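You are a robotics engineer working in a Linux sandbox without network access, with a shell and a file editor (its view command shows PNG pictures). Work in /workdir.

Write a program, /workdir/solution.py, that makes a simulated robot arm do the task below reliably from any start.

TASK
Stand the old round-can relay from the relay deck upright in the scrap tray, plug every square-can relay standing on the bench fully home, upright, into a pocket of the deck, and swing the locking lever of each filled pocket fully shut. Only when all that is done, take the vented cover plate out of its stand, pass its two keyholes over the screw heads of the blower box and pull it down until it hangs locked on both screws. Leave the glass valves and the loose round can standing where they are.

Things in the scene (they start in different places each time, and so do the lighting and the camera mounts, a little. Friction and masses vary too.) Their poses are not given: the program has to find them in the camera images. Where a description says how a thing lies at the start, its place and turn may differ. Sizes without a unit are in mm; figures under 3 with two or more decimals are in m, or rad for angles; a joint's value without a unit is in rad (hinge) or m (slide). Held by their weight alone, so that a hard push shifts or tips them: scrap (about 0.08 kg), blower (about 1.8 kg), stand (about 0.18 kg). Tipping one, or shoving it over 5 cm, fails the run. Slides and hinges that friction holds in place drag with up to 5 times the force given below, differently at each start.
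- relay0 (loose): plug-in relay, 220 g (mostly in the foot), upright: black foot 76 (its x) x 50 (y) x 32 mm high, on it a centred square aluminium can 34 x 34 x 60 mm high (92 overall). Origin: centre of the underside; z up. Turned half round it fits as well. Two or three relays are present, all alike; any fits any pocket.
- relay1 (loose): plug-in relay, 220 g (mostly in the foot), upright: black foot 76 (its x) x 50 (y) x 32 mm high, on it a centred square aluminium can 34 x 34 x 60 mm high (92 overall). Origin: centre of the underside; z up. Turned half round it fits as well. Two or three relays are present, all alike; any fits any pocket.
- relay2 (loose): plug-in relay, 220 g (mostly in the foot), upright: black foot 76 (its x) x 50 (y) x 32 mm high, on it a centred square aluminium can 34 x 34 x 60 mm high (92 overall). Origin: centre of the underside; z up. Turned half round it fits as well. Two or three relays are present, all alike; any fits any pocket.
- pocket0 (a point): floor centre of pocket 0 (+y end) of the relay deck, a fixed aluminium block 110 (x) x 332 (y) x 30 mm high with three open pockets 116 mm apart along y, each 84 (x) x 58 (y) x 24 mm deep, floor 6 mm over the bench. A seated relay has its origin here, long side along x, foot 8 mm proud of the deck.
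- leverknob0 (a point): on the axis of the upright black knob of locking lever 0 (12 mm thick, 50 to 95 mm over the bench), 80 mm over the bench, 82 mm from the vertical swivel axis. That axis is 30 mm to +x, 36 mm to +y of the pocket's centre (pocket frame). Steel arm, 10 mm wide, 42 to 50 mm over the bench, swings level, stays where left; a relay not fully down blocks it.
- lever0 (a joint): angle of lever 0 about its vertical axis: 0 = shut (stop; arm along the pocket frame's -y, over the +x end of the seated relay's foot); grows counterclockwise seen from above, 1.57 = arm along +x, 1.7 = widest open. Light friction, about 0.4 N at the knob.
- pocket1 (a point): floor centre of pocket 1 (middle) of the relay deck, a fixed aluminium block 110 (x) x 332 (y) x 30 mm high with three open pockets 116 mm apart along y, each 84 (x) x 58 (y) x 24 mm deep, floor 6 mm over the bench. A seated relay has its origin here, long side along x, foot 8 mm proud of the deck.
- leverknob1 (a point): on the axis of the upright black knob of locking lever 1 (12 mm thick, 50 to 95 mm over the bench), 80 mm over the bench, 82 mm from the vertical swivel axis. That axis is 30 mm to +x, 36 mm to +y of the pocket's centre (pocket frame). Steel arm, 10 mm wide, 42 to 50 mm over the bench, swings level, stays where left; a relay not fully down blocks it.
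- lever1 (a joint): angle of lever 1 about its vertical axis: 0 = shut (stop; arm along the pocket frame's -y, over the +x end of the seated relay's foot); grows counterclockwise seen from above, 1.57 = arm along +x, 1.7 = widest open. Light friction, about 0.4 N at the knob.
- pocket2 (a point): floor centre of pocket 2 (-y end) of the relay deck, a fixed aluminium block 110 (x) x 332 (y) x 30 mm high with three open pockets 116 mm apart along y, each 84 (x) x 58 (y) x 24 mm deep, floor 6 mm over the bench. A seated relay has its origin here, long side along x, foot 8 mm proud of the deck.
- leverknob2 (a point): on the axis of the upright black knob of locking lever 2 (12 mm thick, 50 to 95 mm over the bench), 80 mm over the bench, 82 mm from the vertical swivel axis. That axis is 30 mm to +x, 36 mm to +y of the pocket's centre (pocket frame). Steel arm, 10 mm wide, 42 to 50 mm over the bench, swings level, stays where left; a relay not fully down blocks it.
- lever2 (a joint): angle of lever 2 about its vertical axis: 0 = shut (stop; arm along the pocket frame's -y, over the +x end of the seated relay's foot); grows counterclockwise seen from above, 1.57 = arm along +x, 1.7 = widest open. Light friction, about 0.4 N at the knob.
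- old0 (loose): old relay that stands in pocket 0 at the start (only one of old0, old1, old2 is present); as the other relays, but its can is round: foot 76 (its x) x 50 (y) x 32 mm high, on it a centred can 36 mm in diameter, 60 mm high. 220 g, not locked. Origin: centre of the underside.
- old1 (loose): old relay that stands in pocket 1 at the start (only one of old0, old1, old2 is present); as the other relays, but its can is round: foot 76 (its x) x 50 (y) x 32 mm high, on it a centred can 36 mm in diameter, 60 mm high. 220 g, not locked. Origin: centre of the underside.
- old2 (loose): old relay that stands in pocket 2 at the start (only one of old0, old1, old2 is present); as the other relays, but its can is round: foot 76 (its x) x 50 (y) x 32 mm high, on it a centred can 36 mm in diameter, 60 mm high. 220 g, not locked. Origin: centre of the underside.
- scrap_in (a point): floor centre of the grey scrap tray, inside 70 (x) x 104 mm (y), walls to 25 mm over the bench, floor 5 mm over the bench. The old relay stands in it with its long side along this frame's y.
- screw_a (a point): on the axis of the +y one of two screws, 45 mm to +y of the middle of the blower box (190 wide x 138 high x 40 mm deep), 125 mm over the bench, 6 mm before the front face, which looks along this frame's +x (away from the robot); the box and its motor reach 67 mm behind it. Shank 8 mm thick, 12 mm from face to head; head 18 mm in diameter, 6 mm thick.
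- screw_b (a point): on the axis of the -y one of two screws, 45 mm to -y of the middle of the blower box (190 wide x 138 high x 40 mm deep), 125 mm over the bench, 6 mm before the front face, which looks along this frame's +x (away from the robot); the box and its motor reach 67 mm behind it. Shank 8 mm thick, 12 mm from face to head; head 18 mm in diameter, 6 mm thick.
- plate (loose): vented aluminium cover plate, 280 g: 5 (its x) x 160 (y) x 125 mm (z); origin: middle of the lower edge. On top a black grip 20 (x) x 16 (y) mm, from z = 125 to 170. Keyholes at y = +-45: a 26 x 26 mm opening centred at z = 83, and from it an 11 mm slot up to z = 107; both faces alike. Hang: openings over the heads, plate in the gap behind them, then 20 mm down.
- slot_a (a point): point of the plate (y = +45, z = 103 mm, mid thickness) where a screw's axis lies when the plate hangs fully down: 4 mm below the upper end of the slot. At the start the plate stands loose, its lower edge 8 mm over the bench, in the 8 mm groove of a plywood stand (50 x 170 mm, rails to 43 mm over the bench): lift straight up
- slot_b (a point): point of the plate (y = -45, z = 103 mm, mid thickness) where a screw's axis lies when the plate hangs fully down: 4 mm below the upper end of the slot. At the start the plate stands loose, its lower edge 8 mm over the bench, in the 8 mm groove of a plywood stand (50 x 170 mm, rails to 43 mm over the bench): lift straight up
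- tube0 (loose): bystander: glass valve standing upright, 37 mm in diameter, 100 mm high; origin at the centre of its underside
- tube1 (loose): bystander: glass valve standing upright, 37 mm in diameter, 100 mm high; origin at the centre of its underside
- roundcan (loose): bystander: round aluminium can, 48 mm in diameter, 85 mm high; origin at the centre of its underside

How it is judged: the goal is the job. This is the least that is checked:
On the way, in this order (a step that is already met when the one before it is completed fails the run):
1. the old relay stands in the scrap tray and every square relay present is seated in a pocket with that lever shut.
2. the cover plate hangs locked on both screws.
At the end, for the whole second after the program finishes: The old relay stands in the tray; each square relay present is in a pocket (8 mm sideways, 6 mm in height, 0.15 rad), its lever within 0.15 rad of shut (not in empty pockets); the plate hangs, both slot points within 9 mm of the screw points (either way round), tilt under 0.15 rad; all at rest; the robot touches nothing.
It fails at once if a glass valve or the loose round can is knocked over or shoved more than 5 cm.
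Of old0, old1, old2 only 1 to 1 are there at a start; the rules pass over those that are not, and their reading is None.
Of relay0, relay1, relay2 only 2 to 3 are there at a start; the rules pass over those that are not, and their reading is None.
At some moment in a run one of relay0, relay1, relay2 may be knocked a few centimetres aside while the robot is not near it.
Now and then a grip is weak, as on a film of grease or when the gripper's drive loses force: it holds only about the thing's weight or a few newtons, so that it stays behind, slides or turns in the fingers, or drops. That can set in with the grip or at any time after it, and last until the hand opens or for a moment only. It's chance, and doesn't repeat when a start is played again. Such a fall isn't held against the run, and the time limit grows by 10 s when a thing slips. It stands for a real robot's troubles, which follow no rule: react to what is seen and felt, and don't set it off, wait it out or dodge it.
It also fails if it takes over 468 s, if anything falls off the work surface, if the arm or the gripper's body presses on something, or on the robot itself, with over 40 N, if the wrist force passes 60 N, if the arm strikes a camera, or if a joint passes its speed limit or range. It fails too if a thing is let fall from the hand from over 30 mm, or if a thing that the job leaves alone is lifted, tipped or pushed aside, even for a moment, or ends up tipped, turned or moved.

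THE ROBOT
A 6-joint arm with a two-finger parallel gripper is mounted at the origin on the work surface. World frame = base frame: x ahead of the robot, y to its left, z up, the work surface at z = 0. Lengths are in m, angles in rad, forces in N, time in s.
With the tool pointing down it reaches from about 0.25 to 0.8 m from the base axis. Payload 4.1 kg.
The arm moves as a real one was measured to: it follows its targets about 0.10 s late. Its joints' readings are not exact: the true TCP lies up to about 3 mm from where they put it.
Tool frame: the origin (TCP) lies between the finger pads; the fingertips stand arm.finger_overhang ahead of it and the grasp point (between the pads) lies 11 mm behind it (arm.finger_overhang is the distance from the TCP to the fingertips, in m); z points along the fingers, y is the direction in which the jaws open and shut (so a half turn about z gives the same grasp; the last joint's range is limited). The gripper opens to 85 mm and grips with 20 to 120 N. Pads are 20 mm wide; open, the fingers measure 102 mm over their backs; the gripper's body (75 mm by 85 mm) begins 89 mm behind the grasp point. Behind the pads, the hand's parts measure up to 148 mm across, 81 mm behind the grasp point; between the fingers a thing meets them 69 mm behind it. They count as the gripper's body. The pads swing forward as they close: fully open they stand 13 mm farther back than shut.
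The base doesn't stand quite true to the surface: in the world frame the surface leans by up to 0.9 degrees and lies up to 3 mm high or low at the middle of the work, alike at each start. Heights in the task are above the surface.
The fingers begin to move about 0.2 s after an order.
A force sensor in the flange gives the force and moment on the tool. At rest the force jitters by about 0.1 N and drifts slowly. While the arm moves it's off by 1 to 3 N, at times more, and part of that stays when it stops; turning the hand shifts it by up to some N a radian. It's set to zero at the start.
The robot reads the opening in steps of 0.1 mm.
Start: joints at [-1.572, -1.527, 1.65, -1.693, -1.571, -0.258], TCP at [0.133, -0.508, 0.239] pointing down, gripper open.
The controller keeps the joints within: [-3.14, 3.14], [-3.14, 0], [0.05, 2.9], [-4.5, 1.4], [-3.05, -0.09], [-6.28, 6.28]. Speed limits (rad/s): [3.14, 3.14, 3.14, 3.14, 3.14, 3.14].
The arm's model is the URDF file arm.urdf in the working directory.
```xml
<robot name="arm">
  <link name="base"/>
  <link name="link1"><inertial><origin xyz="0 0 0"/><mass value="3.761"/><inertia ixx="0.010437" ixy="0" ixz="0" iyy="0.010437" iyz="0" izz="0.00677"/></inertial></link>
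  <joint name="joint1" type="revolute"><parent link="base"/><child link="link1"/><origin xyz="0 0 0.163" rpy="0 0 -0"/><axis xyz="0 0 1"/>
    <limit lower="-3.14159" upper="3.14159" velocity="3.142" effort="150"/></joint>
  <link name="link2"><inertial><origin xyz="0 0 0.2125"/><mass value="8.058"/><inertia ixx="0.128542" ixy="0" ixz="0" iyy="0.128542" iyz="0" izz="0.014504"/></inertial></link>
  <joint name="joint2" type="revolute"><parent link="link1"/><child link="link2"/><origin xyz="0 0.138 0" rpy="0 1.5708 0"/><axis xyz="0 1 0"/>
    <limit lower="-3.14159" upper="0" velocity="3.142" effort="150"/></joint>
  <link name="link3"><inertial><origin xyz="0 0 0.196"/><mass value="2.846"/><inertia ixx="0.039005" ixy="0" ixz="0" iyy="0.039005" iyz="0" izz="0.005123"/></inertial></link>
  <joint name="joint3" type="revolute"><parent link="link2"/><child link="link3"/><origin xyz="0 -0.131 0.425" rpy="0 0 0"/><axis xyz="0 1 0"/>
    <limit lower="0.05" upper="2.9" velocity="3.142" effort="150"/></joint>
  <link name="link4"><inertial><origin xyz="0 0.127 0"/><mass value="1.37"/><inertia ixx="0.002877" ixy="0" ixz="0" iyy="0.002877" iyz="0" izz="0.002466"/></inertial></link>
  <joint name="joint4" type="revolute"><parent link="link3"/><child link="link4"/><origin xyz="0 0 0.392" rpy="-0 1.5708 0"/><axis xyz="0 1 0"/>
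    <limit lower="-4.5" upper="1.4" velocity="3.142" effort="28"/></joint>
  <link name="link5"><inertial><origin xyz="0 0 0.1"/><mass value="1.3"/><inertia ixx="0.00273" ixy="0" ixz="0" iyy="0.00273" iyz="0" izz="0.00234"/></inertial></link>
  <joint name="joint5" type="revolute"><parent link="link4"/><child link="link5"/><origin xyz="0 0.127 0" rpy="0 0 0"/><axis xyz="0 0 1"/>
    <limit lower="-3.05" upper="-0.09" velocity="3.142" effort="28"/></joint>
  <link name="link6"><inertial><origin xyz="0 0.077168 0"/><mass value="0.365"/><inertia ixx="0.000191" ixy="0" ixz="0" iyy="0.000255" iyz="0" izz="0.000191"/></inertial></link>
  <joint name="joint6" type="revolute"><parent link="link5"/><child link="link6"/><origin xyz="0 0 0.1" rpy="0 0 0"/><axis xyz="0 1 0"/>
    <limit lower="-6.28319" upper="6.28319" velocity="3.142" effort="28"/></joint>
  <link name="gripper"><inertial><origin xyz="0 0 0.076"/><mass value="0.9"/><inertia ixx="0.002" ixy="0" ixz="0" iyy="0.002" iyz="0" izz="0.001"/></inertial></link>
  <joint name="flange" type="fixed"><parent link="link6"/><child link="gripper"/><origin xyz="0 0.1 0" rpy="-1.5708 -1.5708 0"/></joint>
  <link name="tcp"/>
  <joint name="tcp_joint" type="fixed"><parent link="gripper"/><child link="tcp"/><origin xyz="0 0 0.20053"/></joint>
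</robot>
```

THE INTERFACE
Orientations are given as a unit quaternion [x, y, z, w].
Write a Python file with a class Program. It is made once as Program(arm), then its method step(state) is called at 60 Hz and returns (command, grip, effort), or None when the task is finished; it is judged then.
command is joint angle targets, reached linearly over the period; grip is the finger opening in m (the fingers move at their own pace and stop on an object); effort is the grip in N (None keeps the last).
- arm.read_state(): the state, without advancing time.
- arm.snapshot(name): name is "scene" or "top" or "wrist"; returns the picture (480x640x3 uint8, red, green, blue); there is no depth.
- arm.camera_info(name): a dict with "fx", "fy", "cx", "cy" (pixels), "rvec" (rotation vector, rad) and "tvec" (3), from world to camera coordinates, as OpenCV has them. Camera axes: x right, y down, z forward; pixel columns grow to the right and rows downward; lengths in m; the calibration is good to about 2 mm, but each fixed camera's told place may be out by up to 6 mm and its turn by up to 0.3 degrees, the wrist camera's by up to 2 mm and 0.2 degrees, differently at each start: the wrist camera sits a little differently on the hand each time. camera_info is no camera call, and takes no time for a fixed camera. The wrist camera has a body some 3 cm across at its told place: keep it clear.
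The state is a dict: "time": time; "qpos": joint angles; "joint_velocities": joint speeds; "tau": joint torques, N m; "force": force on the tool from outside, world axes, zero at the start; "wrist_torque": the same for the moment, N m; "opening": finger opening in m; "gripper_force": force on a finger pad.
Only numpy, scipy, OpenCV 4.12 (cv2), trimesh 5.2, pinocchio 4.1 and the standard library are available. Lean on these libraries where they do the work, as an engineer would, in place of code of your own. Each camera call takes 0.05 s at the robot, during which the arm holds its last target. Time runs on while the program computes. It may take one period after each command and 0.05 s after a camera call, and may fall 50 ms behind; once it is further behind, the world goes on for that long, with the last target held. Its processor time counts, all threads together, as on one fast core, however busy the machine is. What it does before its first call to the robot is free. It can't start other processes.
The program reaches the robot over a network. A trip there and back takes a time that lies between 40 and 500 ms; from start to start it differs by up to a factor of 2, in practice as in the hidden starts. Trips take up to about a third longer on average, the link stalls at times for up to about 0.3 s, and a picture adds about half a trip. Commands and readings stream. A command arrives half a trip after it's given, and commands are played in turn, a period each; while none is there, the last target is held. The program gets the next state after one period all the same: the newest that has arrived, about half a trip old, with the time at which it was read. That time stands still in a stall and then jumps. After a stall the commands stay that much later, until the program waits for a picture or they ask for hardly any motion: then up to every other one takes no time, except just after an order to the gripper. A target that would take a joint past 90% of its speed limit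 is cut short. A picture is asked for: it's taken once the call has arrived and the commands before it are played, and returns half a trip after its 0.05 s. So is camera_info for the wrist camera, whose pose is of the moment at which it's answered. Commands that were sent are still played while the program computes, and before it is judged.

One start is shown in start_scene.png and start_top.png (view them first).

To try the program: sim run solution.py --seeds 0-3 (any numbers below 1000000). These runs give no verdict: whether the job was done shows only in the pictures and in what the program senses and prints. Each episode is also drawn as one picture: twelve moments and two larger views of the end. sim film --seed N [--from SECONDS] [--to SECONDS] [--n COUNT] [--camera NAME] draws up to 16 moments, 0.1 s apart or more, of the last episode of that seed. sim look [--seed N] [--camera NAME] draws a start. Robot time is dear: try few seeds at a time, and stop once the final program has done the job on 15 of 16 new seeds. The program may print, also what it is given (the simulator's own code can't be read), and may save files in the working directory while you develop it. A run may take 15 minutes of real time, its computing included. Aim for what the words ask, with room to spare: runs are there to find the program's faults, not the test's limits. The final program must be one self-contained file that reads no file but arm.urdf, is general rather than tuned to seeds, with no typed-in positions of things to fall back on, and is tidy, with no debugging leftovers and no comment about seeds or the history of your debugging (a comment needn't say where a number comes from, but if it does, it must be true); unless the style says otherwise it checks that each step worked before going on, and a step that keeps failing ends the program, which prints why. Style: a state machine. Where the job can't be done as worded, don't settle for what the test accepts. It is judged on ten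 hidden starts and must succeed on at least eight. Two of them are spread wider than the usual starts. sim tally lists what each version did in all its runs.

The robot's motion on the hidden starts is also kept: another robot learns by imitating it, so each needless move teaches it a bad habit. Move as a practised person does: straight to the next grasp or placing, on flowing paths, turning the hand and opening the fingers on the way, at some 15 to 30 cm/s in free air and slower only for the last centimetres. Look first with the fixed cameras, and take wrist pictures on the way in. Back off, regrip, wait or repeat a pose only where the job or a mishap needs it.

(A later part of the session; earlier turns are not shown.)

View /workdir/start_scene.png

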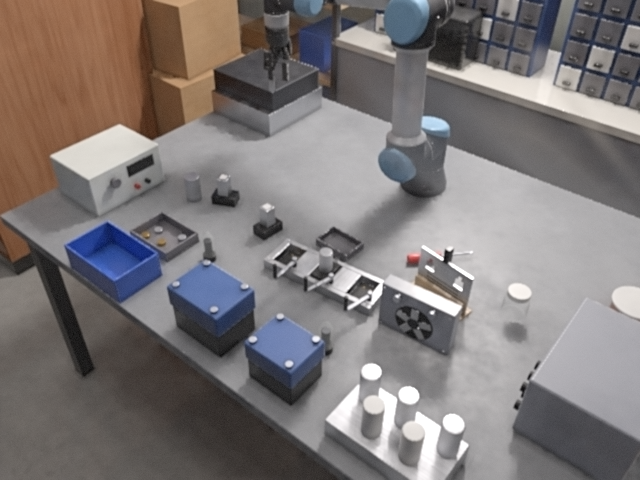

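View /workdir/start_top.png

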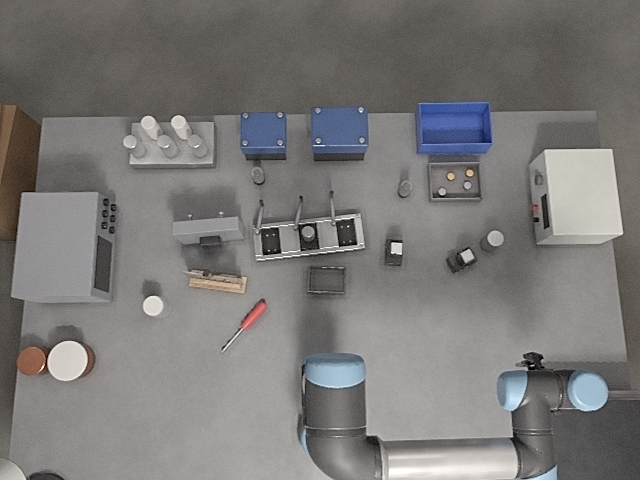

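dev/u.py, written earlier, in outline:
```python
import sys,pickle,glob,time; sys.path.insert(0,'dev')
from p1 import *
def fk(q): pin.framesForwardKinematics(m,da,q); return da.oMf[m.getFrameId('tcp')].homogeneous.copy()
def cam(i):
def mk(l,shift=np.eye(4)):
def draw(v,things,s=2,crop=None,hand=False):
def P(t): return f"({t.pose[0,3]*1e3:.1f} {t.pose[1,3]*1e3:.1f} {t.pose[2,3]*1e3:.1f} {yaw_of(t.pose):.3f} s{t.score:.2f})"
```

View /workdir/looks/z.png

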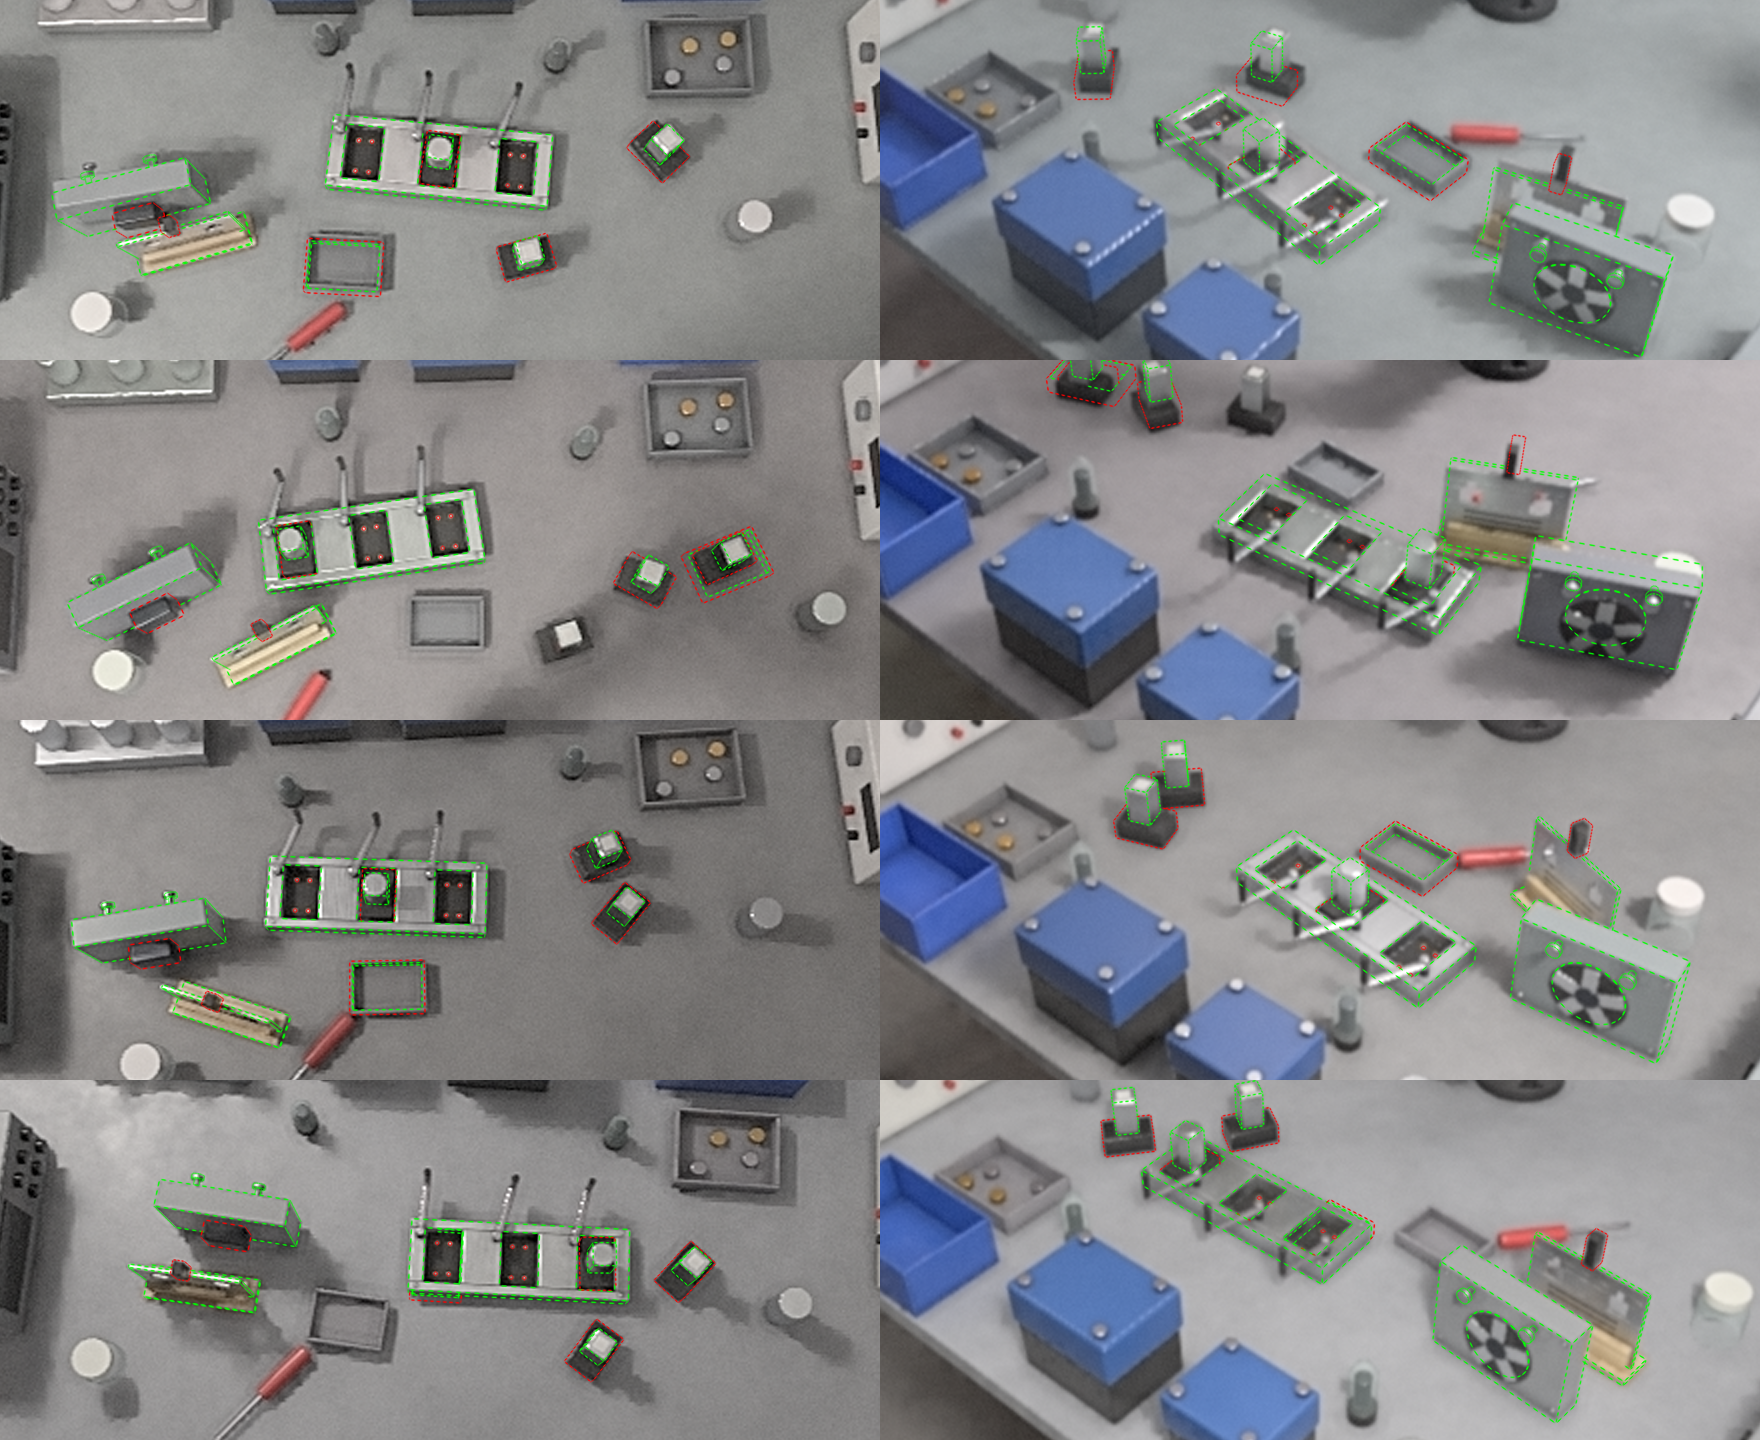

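```bash
cd /workdir; cat > dev/t2.py <<'E'
from u import *
G={0:dict(deck=(576,-19,-.117),tray=(420,126,-.07),blower=(538,431,.25),plate=(461,354,.266),relay=(428,-144,-1.316)),
1:dict(deck=(546,103,.112),tray=(420,-5,0),blower=(487,439,.434),plate=(395,248,.44),relay=(472,-308,1)),
2:dict(deck=(565,78,-.096),tray=(425,71,-.05),blower=(543,413,.1),plate=(401,307,-.378),relay=(516,-291,-.758)),
3:dict(deck=(535,-114,.02),tray=(426,137,-.07),blower=(584,319,-.09),plate=(460,363,-.07),relay=(536,-368,-.69))}
S=dict(deck=DECK,tray=TRAY,blower=BLOWER,plate=PLATE_IN_STAND,relay=RELAY)
ims=[];R={}
for s in G:
    L=pickle.load(open(f'data/sv{s}.pkl','rb')); V=[mk(l) for l in L]; T=[[] for v in V]
    for n,g in G[s].items():
        g=Thing(S[n],pose(g[0]*MM,g[1]*MM,.008*(n=='plate'),g[2]))
        for k,v in enumerate(V):
            e=v.facing_edges(g)[0]
            if v.in_sight(e,[]).mean()<.7 or k==2: continue
            t=time.process_time()
            r=search(g,[v],.02,.002 if k>1 else .003,np.linspace(-.09,.09,7),2)[0]; t=time.process_time()-t; T[k].append(r); R[s,n,k]=r
            r2=fit(r,[v],FREE)
            print(s,n,k,P(r),P(r2),round(tilt_of(r2.pose),3),round(t,3))
    R[s]=V
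    if s in(1,3): ims+=[draw(V[k],T[k],1.5,hand=True) for k in ((8,9,10) if s==3 else (3,5,9))]
cv2.imwrite('looks/z.png',grid(ims,2)); pickle.dump(R,open('/tmp/R.pkl','wb'))
E
OMP_NUM_THREADS=1 python3 dev/t2.py
```

View /workdir/looks/z.png

```text
0 deck 0 (576.7 -18.6 0.0 -0.117 s0.81) (576.2 -18.4 0.2 -0.114 s0.81) 0.031 0.028
0 deck 1 (562.3 -19.1 0.0 -0.120 s0.39) (563.0 -19.2 1.4 -0.114 s0.38) 0.014 0.036
0 deck 5 (571.5 -17.9 -0.0 -0.113 s0.77) (570.8 -17.8 -2.0 -0.113 s0.79) 0.016 0.042
0 tray 0 (432.4 120.9 0.0 -0.079 s0.66) (432.6 121.6 5.6 -0.075 s0.59) 0.078 0.013
0 tray 1 (414.0 125.4 -0.0 -0.065 s0.75) (414.6 127.1 1.1 -0.108 s0.78) 0.08 0.01
0 tray 7 (424.5 121.9 0.0 -0.070 s0.72) (424.3 122.2 -3.4 -0.079 s0.76) 0.079 0.015
0 tray 8 (425.2 131.1 0.0 -0.070 s0.73) (425.3 131.3 0.5 -0.070 s0.73) 0.004 0.014
0 blower 0 (546.2 429.3 -0.0 0.140 s0.53) (546.5 429.3 -4.7 0.140 s0.53) 0.011 0.022
0 blower 1 (529.3 427.7 0.0 0.148 s0.66) (529.7 427.0 -3.2 0.150 s0.69) 0.029 0.022
0 blower 8 (537.7 430.0 -0.0 0.150 s0.20) (538.2 431.4 -0.7 0.151 s0.21) 0.012 0.026
0 blower 9 (537.8 429.1 -0.0 0.158 s0.56) (536.7 429.3 -1.9 0.156 s0.57) 0.007 0.028
0 blower 10 (538.7 427.7 -0.0 0.154 s0.48) (533.8 428.9 -1.3 0.155 s0.43) 0.039 0.023
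0 plate 0 (467.7 359.0 8.0 0.263 s0.47) (468.8 356.9 9.3 0.251 s0.46) 0.041 0.017
0 plate 1 (444.6 348.4 8.0 0.228 s0.25) (445.5 348.3 5.1 0.212 s0.24) 0.034 0.017
0 plate 8 (452.3 348.3 8.0 0.247 s0.63) (452.5 347.1 7.7 0.250 s0.62) 0.025 0.02
0 plate 10 (453.4 346.6 8.0 0.247 s0.71) (450.7 346.6 2.5 0.252 s0.73) 0.009 0.019
0 relay 0 (427.8 -142.8 -0.0 -1.423 s0.73) (430.0 -145.0 -4.8 -1.421 s0.73) 0.044 0.009
0 relay 1 (409.8 -145.7 -0.0 -1.307 s0.62) (404.3 -150.3 -3.1 -1.327 s0.67) 0.081 0.011
0 relay 6 (426.1 -140.4 -0.0 -1.321 s0.78) (423.8 -142.4 -10.7 -1.289 s0.82) 0.019 0.013
1 deck 0 (546.8 103.4 -0.0 0.112 s0.76) (549.7 103.9 -8.1 0.112 s0.72) 0.023 0.027
1 deck 1 (561.2 98.0 -0.0 0.111 s0.53) (558.8 96.8 -1.6 0.114 s0.52) 0.02 0.026
1 deck 5 (551.6 95.1 -0.0 0.112 s0.71) (550.2 95.7 -2.6 0.109 s0.74) 0.042 0.039
1 deck 7 (551.9 95.2 -0.0 0.111 s0.72) (551.9 95.0 -3.1 0.111 s0.76) 0.002 0.036
1 tray 0 (423.7 -11.3 0.0 -0.042 s0.81) (423.1 -13.5 6.3 -0.049 s0.83) 0.106 0.014
1 tray 1 (434.8 -7.4 -0.0 0.008 s0.77) (431.2 -9.1 -2.7 -0.021 s0.77) 0.054 0.013
1 tray 6 (428.4 -19.0 0.0 -0.028 s0.72) (428.8 -19.3 1.7 -0.029 s0.71) 0.004 0.014
1 tray 7 (425.0 -22.5 0.0 -0.027 s0.55) (425.3 -21.9 1.9 -0.031 s0.54) 0.016 0.014
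1 blower 0 (485.1 444.3 -0.0 0.405 s0.41) (483.6 445.3 -1.7 0.414 s0.40) 0.014 0.021
1 blower 1 (499.0 437.0 -0.0 0.413 s0.64) (488.1 433.2 -14.0 0.418 s0.65) 0.027 0.021
1 blower 8 (496.5 422.0 0.0 0.374 s0.15) (495.7 421.6 4.0 0.378 s0.16) 0.005 0.027
1 blower 10 (484.4 438.3 -0.0 0.409 s0.38) (485.0 436.0 -0.7 0.410 s0.39) 0.023 0.026
1 plate 0 (395.1 249.7 8.0 0.449 s0.58) (395.4 250.4 6.9 0.449 s0.57) 0.011 0.013
1 plate 1 (410.7 245.8 8.0 0.449 s0.56) (401.9 241.9 -1.8 0.448 s0.58) 0.02 0.017
1 plate 7 (397.8 243.7 8.0 0.440 s0.68) (397.8 243.5 8.7 0.440 s0.67) 0.002 0.022
1 plate 8 (398.4 243.3 8.0 0.441 s0.71) (397.8 242.5 6.1 0.441 s0.72) 0.003 0.02
1 relay 0 (470.1 -306.0 -0.0 1.145 s0.74) (471.0 -307.4 -5.7 1.150 s0.75) 0.008 0.009
1 relay 1 (482.1 -312.1 -0.0 1.116 s0.68) (481.5 -312.8 -4.6 1.101 s0.68) 0.108 0.012
1 relay 3 (475.0 -313.7 -0.0 1.149 s0.61) (474.0 -312.4 -10.1 1.160 s0.67) 0.017 0.014
1 relay 4 (476.1 -315.3 -0.0 1.120 s0.60) (471.8 -317.8 -14.9 1.172 s0.69) 0.022 0.014
2 deck 0 (566.1 78.4 0.0 -0.099 s0.79) (563.7 78.0 6.8 -0.102 s0.78) 0.037 0.037
2 deck 1 (561.9 87.8 -0.0 -0.095 s0.50) (559.0 86.0 -4.0 -0.100 s0.52) 0.012 0.027
2 deck 5 (556.3 77.8 -0.0 -0.097 s0.75) (556.2 78.1 -2.5 -0.098 s0.75) 0.012 0.04
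2 deck 7 (556.1 77.7 -0.0 -0.097 s0.77) (555.9 77.6 -1.9 -0.097 s0.79) 0.007 0.038
2 tray 0 (421.0 65.1 0.0 -0.039 s0.55) (419.6 67.3 12.6 -0.021 s0.66) 0.121 0.013
2 tray 1 (424.9 82.2 -0.0 -0.022 s0.71) (424.2 81.1 -1.2 -0.068 s0.72) 0.088 0.009
2 tray 7 (420.5 64.7 0.0 -0.024 s0.76) (420.4 64.3 -0.3 -0.020 s0.73) 0.034 0.015
2 tray 8 (420.2 74.5 0.0 -0.022 s0.68) (420.2 74.6 0.1 -0.022 s0.67) 0.003 0.014
2 tray 9 (416.6 70.5 0.0 -0.025 s0.68) (417.0 71.7 1.7 -0.028 s0.71) 0.021 0.013
2 blower 0 (543.1 415.7 -0.0 0.112 s0.28) (547.2 418.8 -8.6 0.118 s0.31) 0.023 0.022
2 blower 1 (539.3 420.4 -0.0 0.110 s0.55) (525.8 416.8 -12.5 0.114 s0.56) 0.016 0.022
2 blower 8 (531.8 414.4 -0.0 0.109 s0.56) (531.9 415.6 -3.6 0.112 s0.56) 0.004 0.026
2 blower 9 (534.0 414.4 -0.0 0.088 s0.55) (534.0 413.4 -1.4 0.090 s0.56) 0.014 0.027
2 blower 10 (534.9 413.2 -0.0 0.086 s0.39) (535.1 418.6 -1.5 0.114 s0.51) 0.049 0.024
2 plate 0 (400.5 306.4 8.0 -0.378 s0.43) (403.7 313.1 5.1 -0.378 s0.46) 0.033 0.019
2 plate 1 (401.4 317.5 8.0 -0.390 s0.24) (398.0 316.0 4.6 -0.390 s0.23) 0.009 0.018
2 plate 7 (390.9 305.6 8.0 -0.373 s0.72) (390.1 307.0 4.5 -0.377 s0.71) 0.008 0.02
2 plate 8 (390.9 308.3 8.0 -0.366 s0.70) (389.3 306.7 4.6 -0.366 s0.68) 0.017 0.02
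2 relay 0 (516.8 -292.5 -0.0 -0.768 s0.78) (517.5 -293.1 -0.8 -0.768 s0.78) 0.018 0.012
2 relay 1 (514.7 -278.0 -0.0 -0.738 s0.59) (511.1 -282.4 -0.2 -0.738 s0.56) 0.086 0.011
2 relay 3 (505.1 -295.7 0.0 -0.776 s0.62) (505.1 -296.1 0.6 -0.772 s0.64) 0.013 0.013
2 relay 4 (507.0 -291.3 -0.0 -0.801 s0.69) (505.8 -293.4 -9.4 -0.770 s0.77) 0.006 0.013
3 deck 0 (534.5 -115.2 0.0 0.021 s0.75) (539.0 -115.6 -5.3 0.027 s0.72) 0.116 0.027
3 deck 1 (536.8 -110.4 0.0 0.022 s0.45) (535.2 -111.9 -1.6 0.031 s0.43) 0.018 0.033
3 deck 4 (533.6 -108.2 -0.0 0.021 s0.80) (533.5 -108.0 -0.6 0.020 s0.81) 0.009 0.035
3 deck 5 (533.5 -108.0 -0.0 0.022 s0.74) (533.6 -108.1 -0.5 0.021 s0.74) 0.014 0.039
3 tray 0 (420.7 132.8 0.0 -0.074 s0.58) (419.4 133.0 8.8 -0.074 s0.62) 0.02 0.013
3 tray 1 (430.6 142.5 -0.0 -0.103 s0.61) (429.3 141.5 -2.4 -0.131 s0.63) 0.086 0.013
3 tray 7 (417.0 140.5 0.0 -0.077 s0.65) (417.4 138.7 0.4 -0.059 s0.67) 0.08 0.015
3 tray 8 (419.8 149.7 -0.0 -0.079 s0.70) (419.0 149.4 -0.8 -0.082 s0.72) 0.059 0.015
3 blower 0 (584.1 318.7 -0.0 -0.093 s0.58) (584.2 319.5 -7.8 -0.093 s0.59) 0.014 0.022
3 blower 1 (586.9 324.0 -0.0 -0.085 s0.59) (576.5 319.1 -10.2 -0.074 s0.60) 0.015 0.022
3 blower 9 (582.8 326.3 0.0 -0.104 s0.50) (581.8 331.9 -0.6 -0.089 s0.51) 0.049 0.026
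3 plate 0 (458.9 363.8 8.0 -0.064 s0.59) (459.2 366.0 2.3 -0.060 s0.59) 0.013 0.019
3 plate 1 (464.8 368.5 8.0 -0.047 s0.42) (461.5 367.5 4.2 -0.048 s0.43) 0.005 0.014
3 plate 8 (457.2 370.2 8.0 -0.062 s0.76) (456.7 368.9 1.0 -0.062 s0.75) 0.016 0.017
3 plate 10 (456.7 368.8 8.0 -0.066 s0.73) (455.9 368.8 5.8 -0.063 s0.74) 0.004 0.021
3 relay 0 (536.5 -368.2 -0.0 -0.710 s0.72) (535.6 -370.2 0.1 -0.687 s0.69) 0.042 0.013
3 relay 1 (535.7 -365.4 0.0 -0.713 s0.62) (535.5 -368.7 -5.9 -0.685 s0.70) 0.099 0.012
3 relay 3 (536.8 -359.8 -0.0 -0.682 s0.82) (536.6 -360.2 -4.5 -0.680 s0.83) 0.014 0.013
3 relay 4 (537.7 -360.4 -0.0 -0.603 s0.62) (536.9 -361.9 -6.6 -0.612 s0.66) 0.016 0.014
```

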